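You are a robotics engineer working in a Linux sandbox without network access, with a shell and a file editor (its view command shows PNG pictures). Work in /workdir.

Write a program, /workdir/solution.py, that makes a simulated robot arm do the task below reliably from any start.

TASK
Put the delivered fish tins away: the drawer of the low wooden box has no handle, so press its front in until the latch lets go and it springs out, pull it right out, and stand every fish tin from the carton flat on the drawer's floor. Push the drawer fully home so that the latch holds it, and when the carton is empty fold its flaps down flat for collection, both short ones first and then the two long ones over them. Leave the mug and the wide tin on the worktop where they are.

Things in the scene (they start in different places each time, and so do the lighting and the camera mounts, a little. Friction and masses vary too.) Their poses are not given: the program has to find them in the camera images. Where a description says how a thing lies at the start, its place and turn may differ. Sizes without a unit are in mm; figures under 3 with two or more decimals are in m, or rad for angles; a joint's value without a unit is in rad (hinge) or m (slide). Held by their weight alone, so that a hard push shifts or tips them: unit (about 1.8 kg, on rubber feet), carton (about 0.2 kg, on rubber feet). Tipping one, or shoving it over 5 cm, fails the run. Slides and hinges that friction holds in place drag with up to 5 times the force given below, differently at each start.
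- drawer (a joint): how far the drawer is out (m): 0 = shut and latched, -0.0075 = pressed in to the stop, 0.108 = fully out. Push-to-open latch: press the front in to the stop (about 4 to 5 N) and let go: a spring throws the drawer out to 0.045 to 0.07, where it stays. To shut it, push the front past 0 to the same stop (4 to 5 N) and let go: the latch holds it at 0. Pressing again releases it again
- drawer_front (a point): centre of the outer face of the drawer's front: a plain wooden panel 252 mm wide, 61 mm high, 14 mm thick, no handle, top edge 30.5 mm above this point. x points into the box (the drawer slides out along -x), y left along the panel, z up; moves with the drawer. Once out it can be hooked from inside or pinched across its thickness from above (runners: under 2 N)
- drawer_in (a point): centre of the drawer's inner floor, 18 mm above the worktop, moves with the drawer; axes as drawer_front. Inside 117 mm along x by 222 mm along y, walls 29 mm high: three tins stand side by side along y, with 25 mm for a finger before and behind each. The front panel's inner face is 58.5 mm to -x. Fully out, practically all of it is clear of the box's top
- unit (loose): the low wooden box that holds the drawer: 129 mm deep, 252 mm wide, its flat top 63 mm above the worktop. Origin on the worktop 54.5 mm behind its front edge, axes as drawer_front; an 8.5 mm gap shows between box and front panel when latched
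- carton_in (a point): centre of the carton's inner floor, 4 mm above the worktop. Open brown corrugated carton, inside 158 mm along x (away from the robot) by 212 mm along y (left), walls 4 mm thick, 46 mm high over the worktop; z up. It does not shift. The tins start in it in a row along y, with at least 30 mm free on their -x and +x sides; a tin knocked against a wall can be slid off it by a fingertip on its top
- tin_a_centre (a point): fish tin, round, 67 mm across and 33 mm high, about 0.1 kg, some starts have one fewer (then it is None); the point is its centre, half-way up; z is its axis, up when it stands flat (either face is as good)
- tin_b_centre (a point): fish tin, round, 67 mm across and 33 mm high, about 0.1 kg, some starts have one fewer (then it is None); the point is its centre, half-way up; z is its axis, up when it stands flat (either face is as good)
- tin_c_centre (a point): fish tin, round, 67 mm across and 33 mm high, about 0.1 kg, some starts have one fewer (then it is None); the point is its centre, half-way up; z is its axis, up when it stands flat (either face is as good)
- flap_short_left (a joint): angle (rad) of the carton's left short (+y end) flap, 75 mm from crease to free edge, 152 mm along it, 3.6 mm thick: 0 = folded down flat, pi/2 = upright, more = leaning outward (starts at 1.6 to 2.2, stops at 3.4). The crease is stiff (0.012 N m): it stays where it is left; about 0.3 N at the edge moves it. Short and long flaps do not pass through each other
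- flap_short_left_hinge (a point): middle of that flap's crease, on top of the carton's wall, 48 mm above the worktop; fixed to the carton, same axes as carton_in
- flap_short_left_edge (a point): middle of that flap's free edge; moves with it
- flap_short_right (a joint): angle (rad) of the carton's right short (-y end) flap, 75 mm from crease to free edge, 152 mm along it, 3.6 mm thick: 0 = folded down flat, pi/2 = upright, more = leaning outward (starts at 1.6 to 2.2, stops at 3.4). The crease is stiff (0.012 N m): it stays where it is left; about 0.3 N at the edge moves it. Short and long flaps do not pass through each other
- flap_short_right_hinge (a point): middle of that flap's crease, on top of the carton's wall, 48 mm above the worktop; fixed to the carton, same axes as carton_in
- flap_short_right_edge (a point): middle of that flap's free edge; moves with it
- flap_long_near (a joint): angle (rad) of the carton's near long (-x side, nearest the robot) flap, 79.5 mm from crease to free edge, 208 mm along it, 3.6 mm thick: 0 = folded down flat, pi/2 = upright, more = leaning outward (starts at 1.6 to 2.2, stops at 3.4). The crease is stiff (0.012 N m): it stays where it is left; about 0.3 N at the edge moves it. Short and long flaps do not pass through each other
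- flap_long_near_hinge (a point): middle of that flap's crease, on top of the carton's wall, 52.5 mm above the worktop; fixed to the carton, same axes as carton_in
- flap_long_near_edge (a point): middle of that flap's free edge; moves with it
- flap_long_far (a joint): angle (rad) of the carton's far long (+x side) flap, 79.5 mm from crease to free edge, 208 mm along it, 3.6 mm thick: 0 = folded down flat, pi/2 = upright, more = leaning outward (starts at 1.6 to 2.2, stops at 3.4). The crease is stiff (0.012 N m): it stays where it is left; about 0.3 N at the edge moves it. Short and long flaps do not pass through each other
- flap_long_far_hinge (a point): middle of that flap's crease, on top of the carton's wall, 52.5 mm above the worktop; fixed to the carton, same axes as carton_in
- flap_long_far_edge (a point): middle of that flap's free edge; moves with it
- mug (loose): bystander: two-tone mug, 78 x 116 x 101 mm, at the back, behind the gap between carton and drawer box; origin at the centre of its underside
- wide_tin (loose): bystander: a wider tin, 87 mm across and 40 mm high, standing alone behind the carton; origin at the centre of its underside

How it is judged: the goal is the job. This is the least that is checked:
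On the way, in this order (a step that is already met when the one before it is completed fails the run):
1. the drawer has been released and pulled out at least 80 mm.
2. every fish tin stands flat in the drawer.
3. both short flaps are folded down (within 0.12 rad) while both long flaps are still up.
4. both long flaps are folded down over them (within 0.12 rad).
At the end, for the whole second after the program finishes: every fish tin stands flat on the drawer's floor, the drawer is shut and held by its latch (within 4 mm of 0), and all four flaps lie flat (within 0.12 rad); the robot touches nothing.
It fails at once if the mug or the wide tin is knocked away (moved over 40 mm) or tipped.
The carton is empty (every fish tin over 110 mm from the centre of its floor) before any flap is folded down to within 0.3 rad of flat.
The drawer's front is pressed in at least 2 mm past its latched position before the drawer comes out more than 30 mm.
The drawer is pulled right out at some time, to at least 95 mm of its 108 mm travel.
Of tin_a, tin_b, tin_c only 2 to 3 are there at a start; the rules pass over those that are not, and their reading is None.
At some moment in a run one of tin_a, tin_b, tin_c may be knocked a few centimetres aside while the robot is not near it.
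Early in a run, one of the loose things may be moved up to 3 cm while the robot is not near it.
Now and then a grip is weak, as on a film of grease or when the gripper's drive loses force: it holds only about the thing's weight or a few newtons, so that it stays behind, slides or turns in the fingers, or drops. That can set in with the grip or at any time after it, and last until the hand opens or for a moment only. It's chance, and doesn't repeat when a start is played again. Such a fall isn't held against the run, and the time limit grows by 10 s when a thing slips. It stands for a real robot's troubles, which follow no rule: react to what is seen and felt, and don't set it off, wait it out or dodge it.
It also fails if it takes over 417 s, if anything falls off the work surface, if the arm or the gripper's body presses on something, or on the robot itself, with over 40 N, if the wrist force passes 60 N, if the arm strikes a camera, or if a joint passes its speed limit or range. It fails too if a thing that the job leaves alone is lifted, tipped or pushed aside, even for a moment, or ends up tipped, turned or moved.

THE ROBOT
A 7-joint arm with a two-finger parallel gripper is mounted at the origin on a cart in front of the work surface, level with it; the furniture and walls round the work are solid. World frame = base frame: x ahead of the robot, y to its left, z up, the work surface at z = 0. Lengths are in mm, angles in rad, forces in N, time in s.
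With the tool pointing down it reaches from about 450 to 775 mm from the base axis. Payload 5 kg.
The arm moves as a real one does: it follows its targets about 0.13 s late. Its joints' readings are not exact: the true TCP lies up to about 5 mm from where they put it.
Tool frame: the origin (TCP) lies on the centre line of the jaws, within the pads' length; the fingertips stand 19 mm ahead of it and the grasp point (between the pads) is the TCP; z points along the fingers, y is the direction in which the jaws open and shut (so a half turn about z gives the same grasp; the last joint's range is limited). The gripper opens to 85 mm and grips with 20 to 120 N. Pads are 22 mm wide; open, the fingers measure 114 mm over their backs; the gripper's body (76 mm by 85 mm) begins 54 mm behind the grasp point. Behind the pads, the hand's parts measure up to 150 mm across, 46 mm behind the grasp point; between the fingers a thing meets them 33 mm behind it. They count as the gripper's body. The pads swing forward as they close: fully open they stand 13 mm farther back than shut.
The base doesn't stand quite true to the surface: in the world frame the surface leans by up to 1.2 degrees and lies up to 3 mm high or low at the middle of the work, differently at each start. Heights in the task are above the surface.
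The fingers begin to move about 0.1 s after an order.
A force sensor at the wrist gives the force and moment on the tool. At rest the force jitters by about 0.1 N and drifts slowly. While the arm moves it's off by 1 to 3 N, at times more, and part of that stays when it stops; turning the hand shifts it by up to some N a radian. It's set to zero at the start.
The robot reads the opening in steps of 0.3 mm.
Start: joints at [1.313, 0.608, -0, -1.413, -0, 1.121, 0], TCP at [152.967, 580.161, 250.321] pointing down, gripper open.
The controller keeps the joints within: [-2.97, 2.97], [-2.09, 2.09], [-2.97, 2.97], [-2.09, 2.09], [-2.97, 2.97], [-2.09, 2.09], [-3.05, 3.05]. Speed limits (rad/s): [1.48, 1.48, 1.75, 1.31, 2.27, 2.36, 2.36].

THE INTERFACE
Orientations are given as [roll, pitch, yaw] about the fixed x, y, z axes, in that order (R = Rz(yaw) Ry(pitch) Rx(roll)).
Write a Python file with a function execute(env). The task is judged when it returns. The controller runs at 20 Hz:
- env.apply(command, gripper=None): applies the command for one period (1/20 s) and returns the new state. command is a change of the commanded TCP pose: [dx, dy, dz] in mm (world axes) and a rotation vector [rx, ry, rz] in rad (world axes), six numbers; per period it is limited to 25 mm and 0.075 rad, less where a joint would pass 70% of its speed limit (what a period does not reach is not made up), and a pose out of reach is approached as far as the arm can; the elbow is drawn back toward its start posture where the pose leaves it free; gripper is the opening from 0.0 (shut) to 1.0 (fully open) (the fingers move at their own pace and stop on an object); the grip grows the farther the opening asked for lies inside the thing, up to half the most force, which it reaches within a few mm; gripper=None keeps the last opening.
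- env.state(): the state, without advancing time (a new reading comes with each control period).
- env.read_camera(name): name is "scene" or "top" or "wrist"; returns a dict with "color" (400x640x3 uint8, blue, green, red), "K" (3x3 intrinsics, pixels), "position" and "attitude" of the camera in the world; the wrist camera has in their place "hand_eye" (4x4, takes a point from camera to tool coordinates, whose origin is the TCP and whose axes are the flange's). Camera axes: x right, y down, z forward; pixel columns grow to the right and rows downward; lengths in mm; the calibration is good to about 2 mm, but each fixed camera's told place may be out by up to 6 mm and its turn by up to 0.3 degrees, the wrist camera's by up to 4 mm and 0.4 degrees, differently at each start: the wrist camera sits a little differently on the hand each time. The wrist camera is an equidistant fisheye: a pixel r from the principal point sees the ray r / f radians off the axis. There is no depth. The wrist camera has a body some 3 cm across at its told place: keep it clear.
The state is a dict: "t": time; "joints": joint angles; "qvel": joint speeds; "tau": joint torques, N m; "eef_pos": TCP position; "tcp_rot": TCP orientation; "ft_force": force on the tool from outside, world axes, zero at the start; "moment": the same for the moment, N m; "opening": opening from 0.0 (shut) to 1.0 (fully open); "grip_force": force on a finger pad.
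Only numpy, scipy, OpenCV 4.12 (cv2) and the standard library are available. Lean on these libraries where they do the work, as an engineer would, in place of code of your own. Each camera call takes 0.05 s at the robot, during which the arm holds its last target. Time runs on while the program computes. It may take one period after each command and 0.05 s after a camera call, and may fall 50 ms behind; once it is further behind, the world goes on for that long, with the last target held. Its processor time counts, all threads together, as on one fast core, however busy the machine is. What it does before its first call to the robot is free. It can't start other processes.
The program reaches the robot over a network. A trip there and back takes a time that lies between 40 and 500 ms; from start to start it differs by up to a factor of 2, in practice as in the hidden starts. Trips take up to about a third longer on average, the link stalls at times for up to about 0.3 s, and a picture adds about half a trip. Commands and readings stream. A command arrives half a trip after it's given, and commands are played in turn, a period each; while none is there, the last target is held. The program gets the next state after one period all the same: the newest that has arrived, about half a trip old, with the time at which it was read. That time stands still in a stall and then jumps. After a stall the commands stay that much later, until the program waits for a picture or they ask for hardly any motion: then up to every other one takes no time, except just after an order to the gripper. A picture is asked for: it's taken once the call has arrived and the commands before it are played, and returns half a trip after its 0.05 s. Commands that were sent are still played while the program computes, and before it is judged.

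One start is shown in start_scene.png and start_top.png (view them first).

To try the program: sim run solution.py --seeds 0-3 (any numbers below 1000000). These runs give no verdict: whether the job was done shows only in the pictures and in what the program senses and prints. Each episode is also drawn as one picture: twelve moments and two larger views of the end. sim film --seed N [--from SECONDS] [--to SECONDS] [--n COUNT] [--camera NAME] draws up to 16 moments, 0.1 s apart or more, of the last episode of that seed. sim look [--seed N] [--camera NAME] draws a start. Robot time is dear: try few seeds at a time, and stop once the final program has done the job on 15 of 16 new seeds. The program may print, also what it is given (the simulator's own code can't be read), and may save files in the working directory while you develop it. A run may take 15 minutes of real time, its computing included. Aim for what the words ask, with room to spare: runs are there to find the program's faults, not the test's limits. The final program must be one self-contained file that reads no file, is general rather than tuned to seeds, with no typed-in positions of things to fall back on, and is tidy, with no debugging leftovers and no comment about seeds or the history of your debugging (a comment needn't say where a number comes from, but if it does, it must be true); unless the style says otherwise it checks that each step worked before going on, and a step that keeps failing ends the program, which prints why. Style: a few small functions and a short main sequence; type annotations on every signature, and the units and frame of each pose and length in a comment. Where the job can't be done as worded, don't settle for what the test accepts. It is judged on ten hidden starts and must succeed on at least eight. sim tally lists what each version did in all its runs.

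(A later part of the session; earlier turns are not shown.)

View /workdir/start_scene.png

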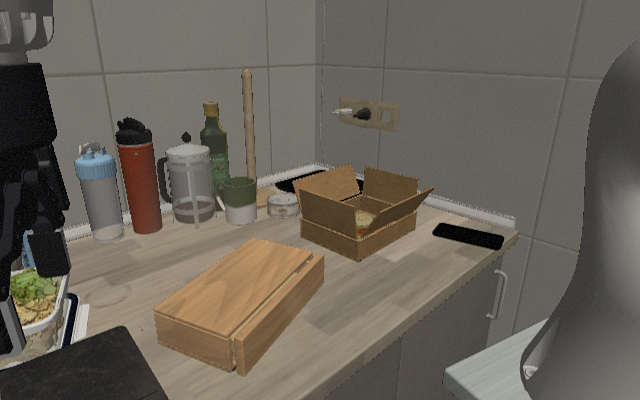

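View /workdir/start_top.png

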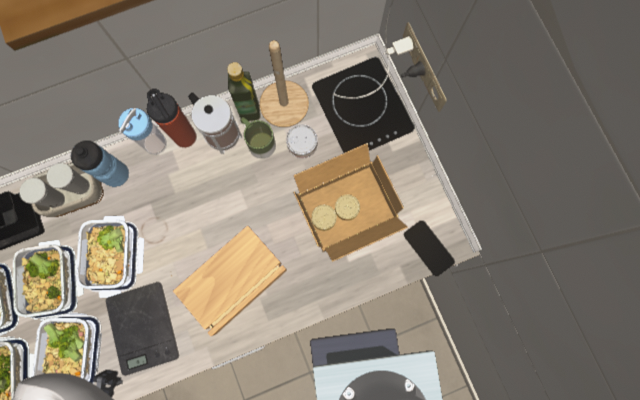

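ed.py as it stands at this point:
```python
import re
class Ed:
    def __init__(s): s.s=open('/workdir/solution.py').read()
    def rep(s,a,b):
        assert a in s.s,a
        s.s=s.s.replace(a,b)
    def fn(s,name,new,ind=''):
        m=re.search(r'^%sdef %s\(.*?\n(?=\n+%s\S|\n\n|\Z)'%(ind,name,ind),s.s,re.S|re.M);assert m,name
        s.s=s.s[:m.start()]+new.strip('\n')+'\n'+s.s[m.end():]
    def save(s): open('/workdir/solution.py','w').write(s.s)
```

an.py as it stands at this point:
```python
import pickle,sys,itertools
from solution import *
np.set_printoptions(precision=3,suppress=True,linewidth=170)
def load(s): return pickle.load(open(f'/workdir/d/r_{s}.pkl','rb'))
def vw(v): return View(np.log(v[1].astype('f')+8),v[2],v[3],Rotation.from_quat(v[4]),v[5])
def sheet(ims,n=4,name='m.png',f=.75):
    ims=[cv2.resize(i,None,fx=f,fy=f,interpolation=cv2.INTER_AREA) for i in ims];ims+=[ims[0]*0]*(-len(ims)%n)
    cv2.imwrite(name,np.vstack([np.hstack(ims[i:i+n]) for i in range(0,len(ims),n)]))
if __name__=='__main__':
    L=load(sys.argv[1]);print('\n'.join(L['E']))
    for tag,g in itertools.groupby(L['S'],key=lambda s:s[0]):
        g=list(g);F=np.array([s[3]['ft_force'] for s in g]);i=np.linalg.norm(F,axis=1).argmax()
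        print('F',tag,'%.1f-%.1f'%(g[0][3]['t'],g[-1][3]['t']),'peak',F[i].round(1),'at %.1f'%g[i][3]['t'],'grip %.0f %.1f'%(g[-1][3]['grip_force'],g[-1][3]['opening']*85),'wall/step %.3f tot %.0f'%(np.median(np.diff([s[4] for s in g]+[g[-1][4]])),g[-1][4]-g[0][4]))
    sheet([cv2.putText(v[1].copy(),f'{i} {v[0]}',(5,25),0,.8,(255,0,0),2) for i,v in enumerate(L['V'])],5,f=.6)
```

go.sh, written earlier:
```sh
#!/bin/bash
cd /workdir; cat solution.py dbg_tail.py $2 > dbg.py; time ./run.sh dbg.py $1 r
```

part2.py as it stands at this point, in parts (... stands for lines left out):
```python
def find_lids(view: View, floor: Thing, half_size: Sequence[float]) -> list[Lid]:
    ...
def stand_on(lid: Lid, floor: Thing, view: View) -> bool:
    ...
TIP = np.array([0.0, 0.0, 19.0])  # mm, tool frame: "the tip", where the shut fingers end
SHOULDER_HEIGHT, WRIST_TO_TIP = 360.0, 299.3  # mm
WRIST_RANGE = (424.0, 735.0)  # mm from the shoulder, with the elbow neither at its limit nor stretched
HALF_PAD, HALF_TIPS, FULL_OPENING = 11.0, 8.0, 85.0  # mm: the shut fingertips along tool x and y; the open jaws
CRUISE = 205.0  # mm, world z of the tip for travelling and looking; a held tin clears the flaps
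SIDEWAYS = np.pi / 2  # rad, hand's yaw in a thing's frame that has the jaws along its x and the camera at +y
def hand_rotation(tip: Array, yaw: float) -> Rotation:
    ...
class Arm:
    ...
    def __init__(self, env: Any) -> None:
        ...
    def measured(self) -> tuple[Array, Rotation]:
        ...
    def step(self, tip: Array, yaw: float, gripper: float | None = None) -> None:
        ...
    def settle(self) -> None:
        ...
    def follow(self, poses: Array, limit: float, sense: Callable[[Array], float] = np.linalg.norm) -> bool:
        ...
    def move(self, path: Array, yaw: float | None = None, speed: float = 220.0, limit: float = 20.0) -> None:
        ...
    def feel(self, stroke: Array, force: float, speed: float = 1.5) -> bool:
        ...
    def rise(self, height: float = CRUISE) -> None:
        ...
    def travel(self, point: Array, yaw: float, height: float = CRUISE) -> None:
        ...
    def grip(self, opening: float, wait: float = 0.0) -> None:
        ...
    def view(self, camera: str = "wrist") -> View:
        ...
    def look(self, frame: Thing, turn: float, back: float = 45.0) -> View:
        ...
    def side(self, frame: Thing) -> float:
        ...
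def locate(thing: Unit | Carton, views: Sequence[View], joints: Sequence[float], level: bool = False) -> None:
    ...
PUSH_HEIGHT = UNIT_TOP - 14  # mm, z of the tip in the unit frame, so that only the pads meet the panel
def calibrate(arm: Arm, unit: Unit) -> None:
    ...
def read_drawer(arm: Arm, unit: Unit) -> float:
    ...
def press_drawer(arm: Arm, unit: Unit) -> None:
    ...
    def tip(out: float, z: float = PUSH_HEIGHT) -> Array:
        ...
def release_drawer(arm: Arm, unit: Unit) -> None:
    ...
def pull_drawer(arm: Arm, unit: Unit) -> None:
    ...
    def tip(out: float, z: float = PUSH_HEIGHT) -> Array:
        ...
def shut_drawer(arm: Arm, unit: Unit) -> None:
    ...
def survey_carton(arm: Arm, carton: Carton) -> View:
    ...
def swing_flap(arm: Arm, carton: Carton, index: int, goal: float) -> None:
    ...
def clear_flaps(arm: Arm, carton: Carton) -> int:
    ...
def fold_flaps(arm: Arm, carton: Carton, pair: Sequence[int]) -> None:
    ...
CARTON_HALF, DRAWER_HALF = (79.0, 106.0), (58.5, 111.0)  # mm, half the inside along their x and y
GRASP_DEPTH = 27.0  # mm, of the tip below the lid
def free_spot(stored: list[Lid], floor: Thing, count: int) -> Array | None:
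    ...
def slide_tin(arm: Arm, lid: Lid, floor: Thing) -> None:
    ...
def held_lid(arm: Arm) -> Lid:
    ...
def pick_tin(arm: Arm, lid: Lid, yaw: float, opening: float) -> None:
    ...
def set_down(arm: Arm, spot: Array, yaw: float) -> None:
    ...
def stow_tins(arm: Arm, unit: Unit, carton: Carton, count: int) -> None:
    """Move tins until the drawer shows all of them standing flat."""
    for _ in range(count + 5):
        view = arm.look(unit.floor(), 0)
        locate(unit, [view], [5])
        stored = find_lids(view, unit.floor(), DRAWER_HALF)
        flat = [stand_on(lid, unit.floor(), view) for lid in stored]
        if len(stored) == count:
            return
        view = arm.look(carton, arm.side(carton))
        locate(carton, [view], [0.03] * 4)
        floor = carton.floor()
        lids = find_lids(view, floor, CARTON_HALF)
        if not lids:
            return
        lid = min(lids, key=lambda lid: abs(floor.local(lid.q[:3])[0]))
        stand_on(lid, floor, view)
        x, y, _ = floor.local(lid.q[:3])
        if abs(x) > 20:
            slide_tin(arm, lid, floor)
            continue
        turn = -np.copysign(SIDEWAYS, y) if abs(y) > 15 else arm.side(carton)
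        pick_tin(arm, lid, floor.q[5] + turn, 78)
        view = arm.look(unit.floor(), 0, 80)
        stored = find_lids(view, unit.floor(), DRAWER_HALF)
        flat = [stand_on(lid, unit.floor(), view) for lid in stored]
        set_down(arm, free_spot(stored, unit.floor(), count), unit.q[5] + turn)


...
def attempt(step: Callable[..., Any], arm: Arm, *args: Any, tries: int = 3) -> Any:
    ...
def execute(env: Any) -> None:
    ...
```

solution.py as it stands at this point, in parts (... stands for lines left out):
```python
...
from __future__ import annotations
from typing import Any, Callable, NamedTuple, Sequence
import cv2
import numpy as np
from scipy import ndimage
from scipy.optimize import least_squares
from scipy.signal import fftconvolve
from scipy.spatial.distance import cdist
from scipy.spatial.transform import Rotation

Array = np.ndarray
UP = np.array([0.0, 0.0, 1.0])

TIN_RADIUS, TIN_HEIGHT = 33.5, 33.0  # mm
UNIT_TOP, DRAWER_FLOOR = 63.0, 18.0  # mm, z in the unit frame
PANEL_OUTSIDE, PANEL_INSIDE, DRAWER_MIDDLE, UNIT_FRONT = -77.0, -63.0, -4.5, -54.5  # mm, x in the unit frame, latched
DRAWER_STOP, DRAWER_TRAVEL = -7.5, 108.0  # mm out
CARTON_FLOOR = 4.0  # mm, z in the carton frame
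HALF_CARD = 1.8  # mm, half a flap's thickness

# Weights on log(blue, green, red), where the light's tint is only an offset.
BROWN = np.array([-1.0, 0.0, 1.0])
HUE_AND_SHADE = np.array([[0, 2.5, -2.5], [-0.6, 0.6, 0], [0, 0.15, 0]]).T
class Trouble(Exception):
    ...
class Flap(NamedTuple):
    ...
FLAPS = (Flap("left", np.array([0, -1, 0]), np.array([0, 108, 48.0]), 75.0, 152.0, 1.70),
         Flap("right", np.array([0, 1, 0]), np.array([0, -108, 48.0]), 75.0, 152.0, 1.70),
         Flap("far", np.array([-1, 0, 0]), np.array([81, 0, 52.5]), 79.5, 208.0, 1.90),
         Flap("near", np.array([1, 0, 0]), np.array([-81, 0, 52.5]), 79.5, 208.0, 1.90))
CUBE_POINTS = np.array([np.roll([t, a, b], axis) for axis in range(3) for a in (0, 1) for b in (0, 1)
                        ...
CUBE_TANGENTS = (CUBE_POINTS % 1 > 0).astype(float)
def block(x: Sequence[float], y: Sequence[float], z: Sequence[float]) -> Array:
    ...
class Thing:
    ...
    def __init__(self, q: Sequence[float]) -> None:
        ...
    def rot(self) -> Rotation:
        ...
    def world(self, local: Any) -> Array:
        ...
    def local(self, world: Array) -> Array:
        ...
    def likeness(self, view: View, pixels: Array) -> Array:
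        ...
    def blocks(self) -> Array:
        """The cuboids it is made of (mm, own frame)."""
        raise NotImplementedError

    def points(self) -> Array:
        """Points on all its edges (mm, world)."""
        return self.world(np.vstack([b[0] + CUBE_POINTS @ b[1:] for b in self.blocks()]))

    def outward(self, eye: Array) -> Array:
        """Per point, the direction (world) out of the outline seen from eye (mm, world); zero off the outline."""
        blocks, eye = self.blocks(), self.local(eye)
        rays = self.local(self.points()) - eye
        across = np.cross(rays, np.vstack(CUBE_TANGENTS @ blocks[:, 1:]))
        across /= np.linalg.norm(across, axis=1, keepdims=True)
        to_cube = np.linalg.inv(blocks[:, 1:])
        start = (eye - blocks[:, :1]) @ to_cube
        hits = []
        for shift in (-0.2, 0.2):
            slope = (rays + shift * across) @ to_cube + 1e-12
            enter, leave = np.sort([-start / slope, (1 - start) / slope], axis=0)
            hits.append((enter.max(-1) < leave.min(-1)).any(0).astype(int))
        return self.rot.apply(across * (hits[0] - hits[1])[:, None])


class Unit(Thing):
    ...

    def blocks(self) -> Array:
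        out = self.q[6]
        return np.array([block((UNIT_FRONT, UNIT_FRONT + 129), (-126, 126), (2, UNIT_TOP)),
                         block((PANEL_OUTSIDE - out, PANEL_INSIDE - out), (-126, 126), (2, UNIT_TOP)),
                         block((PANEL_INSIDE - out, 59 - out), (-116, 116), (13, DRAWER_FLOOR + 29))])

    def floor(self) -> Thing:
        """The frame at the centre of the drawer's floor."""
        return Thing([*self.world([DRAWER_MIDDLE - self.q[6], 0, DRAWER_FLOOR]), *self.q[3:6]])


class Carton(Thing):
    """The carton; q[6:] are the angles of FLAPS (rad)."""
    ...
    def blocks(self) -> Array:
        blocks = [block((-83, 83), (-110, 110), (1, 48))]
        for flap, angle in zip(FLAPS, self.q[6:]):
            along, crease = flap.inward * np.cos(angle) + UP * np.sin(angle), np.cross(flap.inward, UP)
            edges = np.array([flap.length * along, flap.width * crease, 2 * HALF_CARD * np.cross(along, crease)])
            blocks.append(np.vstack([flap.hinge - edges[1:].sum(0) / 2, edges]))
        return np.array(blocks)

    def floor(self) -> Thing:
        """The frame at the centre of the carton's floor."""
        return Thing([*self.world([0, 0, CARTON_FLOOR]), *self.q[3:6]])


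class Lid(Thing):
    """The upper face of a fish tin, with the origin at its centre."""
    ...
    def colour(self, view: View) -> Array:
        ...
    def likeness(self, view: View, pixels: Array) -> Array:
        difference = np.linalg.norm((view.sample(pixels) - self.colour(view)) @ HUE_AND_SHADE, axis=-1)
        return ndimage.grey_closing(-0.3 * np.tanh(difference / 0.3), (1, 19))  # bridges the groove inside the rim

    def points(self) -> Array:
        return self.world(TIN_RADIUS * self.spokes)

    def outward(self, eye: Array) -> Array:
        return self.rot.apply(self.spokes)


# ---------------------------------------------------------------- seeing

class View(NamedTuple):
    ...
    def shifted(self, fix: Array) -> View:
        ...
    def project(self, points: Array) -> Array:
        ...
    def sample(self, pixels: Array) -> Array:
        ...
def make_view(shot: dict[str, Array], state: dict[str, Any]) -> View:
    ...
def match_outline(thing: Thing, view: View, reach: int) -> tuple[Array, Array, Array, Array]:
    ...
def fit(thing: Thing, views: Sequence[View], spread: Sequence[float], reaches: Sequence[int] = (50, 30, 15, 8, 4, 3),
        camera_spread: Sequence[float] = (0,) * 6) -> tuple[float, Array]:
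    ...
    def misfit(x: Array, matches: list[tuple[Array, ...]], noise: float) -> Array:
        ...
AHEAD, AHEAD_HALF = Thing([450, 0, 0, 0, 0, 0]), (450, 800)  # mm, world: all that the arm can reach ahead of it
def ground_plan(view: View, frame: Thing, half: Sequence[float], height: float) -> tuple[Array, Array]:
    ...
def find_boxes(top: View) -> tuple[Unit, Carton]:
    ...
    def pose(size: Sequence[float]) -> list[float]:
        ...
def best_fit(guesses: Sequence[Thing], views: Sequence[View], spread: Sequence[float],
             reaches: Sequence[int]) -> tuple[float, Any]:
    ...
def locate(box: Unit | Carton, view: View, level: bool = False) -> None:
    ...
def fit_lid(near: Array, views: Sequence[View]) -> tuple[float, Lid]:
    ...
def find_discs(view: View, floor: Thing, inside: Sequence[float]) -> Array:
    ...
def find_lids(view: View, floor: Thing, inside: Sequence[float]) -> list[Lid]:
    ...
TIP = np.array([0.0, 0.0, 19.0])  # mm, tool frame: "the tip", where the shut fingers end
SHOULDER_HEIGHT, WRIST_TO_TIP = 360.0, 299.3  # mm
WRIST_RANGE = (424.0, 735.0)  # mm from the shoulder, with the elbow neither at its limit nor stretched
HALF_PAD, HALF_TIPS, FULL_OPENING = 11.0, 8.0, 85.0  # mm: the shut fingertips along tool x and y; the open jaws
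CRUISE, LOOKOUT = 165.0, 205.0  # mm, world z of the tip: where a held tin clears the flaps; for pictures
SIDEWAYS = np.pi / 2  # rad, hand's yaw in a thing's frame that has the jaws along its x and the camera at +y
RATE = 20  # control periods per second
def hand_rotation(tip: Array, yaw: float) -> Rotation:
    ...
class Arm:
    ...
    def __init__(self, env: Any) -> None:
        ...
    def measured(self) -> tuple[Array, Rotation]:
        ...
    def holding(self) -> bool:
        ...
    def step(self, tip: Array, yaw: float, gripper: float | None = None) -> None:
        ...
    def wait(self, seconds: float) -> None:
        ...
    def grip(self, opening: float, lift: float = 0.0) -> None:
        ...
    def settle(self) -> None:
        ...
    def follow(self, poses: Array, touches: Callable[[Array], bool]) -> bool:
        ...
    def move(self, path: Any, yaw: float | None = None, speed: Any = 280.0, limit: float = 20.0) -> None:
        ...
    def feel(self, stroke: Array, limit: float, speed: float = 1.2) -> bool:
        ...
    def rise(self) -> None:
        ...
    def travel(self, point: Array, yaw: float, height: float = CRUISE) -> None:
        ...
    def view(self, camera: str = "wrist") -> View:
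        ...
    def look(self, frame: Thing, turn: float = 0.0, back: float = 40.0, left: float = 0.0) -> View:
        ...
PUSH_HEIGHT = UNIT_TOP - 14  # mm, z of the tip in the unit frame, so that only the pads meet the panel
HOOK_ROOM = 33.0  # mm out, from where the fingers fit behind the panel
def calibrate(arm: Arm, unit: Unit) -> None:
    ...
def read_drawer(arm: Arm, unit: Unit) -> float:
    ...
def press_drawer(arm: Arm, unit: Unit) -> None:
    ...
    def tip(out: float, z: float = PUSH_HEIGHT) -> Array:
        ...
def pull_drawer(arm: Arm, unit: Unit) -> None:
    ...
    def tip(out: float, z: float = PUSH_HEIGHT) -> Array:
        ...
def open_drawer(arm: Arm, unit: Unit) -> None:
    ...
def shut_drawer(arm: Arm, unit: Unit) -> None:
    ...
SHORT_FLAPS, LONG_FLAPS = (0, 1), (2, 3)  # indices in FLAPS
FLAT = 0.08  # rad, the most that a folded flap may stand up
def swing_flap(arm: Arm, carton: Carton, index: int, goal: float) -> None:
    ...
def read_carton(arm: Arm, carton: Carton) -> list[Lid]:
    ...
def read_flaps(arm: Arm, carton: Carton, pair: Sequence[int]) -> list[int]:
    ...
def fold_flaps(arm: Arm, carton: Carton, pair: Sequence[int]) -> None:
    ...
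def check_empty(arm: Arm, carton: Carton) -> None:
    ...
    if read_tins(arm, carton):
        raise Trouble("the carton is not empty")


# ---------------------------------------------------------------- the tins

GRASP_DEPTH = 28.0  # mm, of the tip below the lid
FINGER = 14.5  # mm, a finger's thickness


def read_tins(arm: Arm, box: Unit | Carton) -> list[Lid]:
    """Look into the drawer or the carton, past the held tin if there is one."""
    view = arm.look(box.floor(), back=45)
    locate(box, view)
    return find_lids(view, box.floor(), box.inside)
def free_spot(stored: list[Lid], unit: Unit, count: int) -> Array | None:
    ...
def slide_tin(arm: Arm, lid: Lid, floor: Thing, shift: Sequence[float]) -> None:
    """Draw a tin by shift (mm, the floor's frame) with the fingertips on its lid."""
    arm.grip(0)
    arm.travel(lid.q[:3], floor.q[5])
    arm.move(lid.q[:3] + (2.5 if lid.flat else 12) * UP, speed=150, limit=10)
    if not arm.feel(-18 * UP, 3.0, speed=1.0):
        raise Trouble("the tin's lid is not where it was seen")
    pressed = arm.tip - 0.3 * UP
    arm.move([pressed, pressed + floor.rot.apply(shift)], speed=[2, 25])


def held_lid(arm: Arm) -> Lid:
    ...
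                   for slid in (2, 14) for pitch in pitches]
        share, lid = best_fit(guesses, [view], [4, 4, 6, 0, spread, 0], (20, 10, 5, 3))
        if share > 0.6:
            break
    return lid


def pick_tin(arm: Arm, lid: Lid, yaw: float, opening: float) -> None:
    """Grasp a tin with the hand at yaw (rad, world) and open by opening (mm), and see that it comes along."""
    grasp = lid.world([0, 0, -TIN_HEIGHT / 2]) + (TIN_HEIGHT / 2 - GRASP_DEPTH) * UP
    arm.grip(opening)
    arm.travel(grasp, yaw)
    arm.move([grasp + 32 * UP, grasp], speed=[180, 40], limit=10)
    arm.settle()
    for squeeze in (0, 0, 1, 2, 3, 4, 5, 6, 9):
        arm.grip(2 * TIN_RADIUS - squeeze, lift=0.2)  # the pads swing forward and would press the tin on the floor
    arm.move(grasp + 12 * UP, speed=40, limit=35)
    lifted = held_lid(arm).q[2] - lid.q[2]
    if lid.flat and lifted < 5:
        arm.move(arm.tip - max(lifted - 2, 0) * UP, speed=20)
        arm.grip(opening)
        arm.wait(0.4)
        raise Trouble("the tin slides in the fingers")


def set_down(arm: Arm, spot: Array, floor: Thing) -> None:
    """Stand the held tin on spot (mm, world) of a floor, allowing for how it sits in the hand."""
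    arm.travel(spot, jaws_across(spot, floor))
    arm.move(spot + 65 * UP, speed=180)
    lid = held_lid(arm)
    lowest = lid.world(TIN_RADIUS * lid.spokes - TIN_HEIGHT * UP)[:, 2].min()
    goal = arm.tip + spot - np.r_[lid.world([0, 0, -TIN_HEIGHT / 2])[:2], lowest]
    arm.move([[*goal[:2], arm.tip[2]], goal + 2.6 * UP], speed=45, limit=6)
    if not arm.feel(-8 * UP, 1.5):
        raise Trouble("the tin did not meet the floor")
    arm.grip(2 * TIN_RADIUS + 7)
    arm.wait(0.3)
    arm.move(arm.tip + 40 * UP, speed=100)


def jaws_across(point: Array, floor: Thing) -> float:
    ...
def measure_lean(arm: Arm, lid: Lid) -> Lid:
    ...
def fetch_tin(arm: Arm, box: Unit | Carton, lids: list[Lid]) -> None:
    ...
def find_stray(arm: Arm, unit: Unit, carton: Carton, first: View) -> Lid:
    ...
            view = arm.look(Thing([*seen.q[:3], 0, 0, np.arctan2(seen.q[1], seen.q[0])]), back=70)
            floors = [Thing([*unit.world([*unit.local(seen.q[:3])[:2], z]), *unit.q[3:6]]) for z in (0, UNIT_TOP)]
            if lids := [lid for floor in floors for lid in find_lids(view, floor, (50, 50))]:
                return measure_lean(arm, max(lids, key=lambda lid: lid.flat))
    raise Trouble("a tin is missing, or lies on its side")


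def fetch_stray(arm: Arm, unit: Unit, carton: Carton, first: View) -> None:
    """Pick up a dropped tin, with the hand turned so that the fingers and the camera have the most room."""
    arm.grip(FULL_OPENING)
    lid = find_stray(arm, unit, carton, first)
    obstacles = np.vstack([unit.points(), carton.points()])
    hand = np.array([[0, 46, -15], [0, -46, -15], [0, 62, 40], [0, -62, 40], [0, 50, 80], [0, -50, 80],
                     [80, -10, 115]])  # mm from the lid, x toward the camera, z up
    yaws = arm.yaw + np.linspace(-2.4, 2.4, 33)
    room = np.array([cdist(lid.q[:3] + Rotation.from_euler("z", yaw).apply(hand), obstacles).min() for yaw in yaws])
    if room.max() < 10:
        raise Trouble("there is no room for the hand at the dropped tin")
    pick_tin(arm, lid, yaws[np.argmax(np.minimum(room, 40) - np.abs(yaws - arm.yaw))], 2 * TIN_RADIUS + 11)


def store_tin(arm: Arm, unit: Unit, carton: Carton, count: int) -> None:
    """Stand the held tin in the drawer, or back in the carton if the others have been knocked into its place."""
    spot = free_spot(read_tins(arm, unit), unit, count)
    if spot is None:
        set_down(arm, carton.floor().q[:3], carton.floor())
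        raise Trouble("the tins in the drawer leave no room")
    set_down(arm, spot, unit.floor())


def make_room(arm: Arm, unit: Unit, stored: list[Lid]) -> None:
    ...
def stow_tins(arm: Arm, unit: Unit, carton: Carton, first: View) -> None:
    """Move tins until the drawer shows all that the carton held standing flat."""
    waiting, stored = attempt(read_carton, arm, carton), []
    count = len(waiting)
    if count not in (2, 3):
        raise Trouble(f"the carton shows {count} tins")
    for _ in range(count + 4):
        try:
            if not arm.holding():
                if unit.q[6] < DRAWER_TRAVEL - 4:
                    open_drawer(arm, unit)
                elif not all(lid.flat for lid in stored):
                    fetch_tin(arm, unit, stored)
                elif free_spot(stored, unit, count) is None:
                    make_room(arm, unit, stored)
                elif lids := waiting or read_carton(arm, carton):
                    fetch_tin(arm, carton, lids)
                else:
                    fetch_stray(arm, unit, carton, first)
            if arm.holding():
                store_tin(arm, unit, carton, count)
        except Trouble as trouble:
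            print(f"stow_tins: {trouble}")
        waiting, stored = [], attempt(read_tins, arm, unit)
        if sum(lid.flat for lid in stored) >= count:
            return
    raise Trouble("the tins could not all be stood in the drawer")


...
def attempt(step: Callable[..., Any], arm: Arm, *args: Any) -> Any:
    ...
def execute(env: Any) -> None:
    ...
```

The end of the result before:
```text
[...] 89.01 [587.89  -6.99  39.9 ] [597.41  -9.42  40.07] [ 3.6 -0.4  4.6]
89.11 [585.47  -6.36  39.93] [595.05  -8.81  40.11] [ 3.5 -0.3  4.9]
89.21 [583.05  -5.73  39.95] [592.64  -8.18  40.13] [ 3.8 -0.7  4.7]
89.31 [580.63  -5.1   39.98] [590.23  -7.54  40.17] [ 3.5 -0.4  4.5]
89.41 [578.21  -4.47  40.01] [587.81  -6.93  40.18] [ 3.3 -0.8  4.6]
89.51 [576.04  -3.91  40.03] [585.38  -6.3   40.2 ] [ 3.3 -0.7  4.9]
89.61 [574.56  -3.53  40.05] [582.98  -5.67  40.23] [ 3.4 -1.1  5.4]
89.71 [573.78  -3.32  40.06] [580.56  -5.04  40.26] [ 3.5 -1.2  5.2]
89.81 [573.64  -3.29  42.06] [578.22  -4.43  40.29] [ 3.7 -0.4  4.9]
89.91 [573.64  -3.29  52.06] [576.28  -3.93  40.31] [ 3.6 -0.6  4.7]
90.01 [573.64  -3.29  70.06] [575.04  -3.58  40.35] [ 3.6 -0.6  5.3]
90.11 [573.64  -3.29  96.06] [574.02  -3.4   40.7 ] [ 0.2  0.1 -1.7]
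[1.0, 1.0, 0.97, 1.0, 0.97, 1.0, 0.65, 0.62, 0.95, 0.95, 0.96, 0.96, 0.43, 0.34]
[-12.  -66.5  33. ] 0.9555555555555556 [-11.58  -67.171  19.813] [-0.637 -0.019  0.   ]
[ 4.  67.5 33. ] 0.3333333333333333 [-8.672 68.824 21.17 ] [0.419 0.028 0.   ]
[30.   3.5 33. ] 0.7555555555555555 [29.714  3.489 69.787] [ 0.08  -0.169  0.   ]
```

```bash
cd /workdir; export OMP_NUM_THREADS=1; python3 - <<'E'
from ed import Ed
e=Ed()
e.rep('''    pressed = arm.tip - 0.3 * UP
    arm.move([pressed, pressed + floor.rot.apply(shift)], speed=[2, 25])
''','''    # Dragging away from the base, friction bends the arm down onto the lid, so less pressing is needed.
    pressed = arm.tip - (0.17 - 0.15 * np.sign(shift[0])) * UP
    arm.move([pressed, pressed + floor.rot.apply(shift)], speed=[2, 25], limit=30)
''')
e.rep("goal + 2.6 * UP","goal + 3.2 * UP")
e.fn('fetch_tin','''
def roomy_yaw(lid: Lid, around: Sequence[Thing]) -> float | None:
    """The hand's yaw (rad, world) with most room between the things around a tin, if there is enough."""
    obstacles = np.vstack([thing.obstacles() for thing in around]) - grasp_point(lid)
    turns = np.linspace(-2.4, 2.4, 49)
    yaws, room = np.arctan2(lid.q[1], lid.q[0]) + turns, []
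    for yaw in yaws:
        points = Rotation.from_euler("z", -yaw).apply(obstacles)
        beside = cdist(points[:, :2], HAND_PARTS[:, :2]) - HAND_PARTS[:, 3]
        room.append(np.maximum(beside, HAND_PARTS[:, 2] - points[:, 2:]).min())
    return yaws[np.argmax(np.minimum(room, 25) - 0.3 * np.abs(turns))] if max(room) > 3 else None


def fetch_tin(arm: Arm, box: Unit | Carton, lids: list[Lid]) -> None:
    """Pick one of the tins seen in a box, first sliding it off the wall if the fingers have no room."""
    floor = box.floor()
    for _ in range(3):
        lid, *others = sorted(lids, key=lambda lid: (lid.flat, abs(floor.local(lid.q[:3])[0])))
        lid = measure_lean(arm, lid)
        x = floor.local(grasp_point(lid))[0]
        fits = abs(x) + PICK_OPENING / 2 + FINGER + 3 < box.inside[0]
        yaw = jaws_across(lid.q[:3], floor) if fits else roomy_yaw(lid, [box, *others])
        if yaw is not None:
            return pick_tin(arm, lid, yaw)
        slide_tin(arm, lid, floor, [-x, 0, 0])
        if not (lids := read_tins(arm, box)):
            break
    raise Trouble("the tin does not come off the wall")
''')
e.fn('fetch_stray','''
def fetch_stray(arm: Arm, unit: Unit, carton: Carton, first: View) -> None:
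    lid = find_stray(arm, unit, carton, first)
    yaw = roomy_yaw(lid, [unit, carton])
    if yaw is None:
        raise Trouble("there is no room for the hand at the dropped tin")
    pick_tin(arm, lid, yaw)
''')
e.rep('''def pick_tin(arm: Arm, lid: Lid, yaw: float, opening: float) -> None:
    """Grasp a tin with the hand at yaw (rad, world) and open by opening (mm), and see that it comes along."""
    grasp = lid.world([0, 0, -TIN_HEIGHT / 2]) + (TIN_HEIGHT / 2 - GRASP_DEPTH) * UP
''','''def grasp_point(lid: Lid) -> Array:
    """Where the tip goes (mm, world); higher for a tin whose height is only known from pictures."""
    return lid.world([0, 0, -TIN_HEIGHT / 2]) + (TIN_HEIGHT / 2 - GRASP_DEPTH + (0 if lid.flat else 4)) * UP


def pick_tin(arm: Arm, lid: Lid, yaw: float) -> None:
    """Grasp a tin with the hand at yaw (rad, world), and see that it comes along."""
    grasp = grasp_point(lid)
''')
e.rep("arm.grip(opening)","arm.grip(PICK_OPENING)")
e.rep("FINGER = 14.5  # mm, a finger's thickness\n",'''PICK_OPENING, FINGER = 77.0, 14.5  # mm: between the pads on the way to a tin; a finger's thickness
# Fingers, knuckles, body and camera as upright cylinders: x (toward the camera), y, bottom, radius; mm from the tip.
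HAND_PARTS = np.array([[0, 44, 7, 13], [0, -44, 7, 13], [0, 56, 48, 19], [0, -56, 48, 19], [0, 0, 73, 43],
                       [80, -10, 120, 22]])
''')
e.rep('''    def outward(self, eye: Array) -> Array:
        """Per point''','''    def obstacles(self) -> Array:
        """Points (mm, world) that the hand must keep clear of."""
        return self.points()

    def outward(self, eye: Array) -> Array:
        """Per point''')
e.rep('''    def floor(self) -> Thing:
        """The frame at the centre of the drawer's''','''    def obstacles(self) -> Array:
        top = [[x, y, UNIT_TOP] for x in np.linspace(UNIT_FRONT, UNIT_BACK, 14) for y in np.linspace(-126, 126, 26)]
        return np.vstack([self.points(), self.world(top)])

    def floor(self) -> Thing:
        """The frame at the centre of the drawer's''')
e.rep("UNIT_FRONT + 129","UNIT_BACK")
e.rep("PANEL_OUTSIDE, PANEL_INSIDE, DRAWER_MIDDLE, UNIT_FRONT = -77.0, -63.0, -4.5, -54.5  # mm, x in the unit frame, latched",
"UNIT_FRONT, UNIT_BACK = -54.5, 74.5  # mm, x in the unit frame\nPANEL_OUTSIDE, PANEL_INSIDE, DRAWER_MIDDLE = -77.0, -63.0, -4.5  # mm, x in the unit frame when latched")
e.rep('''    spot = free_spot(read_tins(arm, unit), unit, count)
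''','''    spot = free_spot(read_tins(arm, unit), unit, count)
    if not arm.holding():
        raise Trouble("the tin fell on the way")
''')
e.rep("range(count + 4)","range(count + 5)")
e.save()
E
sed -i 's/^_fr=.*;_arm/_fr=[0.5,0.45,0.6];_arm/; s/g=67\/85;/g=70\/85;/' drop_tail.py
cat >> drop_tail.py <<'E'
_store3=store_tin
def store_tin(arm,unit,carton,count):
    if len(_fr)==3:
        a=carton.q[:2];b=unit.floor().world([-45,0,0])[:2];arm.travel(a+(b-a)*_fr.pop(0),arm.yaw);arm.wait(.3);arm.grip(70);arm.wait(.3);arm.grip(58);_say('DROP still')
    return _store3(arm,unit,carton,count)
E
./go.sh 8,12 drop_tail.py; for s in 8 12; do python3 an.py $s | grep "feel\|> [fsp]\|TROUB\|DROP"; cp m.png m$s.png; done
```

View /workdir/m8.png

View /workdir/m12.png

```text
seed 8: ran (158.49 s, 5.17 s of it while the program computed)
  peaks (forces smoothed over 0.04 s; joint_speed as a share of its limit): {'wrist_N': 21.76, 'joint_speed': 0.64}
  printed:
    stow_tins: the tin fell on the way
    stow_tins: the tin fell on the way
    stow_tins: the tin fell on the way
    stow_tins: the hand met something at [367. 384.  66.]
    stow_tins: the hand met something at [368. 383.  66.]
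    stow_tins: the hand met something at [367. 382.  66.]
    stow_tins: a tin is missing, or lies on its side
    Stopped: the tins could not all be stood in the drawer
    KEY 88672176 wall 632
seed 12: stopped at 73.21 s: the force at the wrist passed 60 N (73.21 s, 1.07 s of it while the program computed)
  peaks (forces smoothed over 0.04 s; joint_speed as a share of its limit): {'wrist_N': 60.82, 'joint_speed': 0.58}
  printed:
    stow_tins: the tin fell on the way
    KEY 87254416 wall 244
seed 8 drawn, picture: /workdir/pics/film_29_8.png
seed 12 drawn, picture: /workdir/pics/film_29_12.png
2 run
15.8   feel True 6.30 [492.22  371.333  66.039]
18.0 > press_drawer
24.4   feel True 2.67 [445.888 333.445  51.715]
27.8 > pull_drawer
34.2   feel True 2.14 [384.242 282.932  51.512]
36.7 > stow_tins
39.3 > swing_flap
42.7 > swing_flap
48.8 > pick_tin
56.8 DROP still
63.5 > pick_tin
70.6 DROP 0.45
76.6 > pick_tin
83.8 DROP 0.6
89.2 > find_stray
100.3 > pick_tin
108.8 > set_down
113.9 TROUBLE set_down the hand met something at [367. 384.  66.]
118.0 > set_down
123.3 TROUBLE set_down the hand met something at [368. 383.  66.]
127.3 > set_down
132.4 TROUBLE set_down the hand met something at [367. 382.  66.]
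136.4 > set_down
142.7   feel True 0.02 [366.034 382.232  52.727]
149.0 > find_stray
152.8 TROUBLE find_stray a tin is missing, or lies on its side
156.9 TROUBLE stow_tins the tins could not all be stood in the drawer
17.7   feel True 8.32 [401.985 344.88   62.581]
20.0 > press_drawer
26.4   feel True 2.40 [351.744 312.243  47.797]
30.0 > pull_drawer
36.9   feel True 2.91 [284.177 268.875  46.911]
39.5 > stow_tins
42.5 > swing_flap
49.0 > pick_tin
57.1 DROP still
64.4 > slide_tin
71.3   feel True 2.65 [619.659 -85.201  43.72 ]

real	10m51.648s
user	0m0.160s
sys	0m0.038s
```

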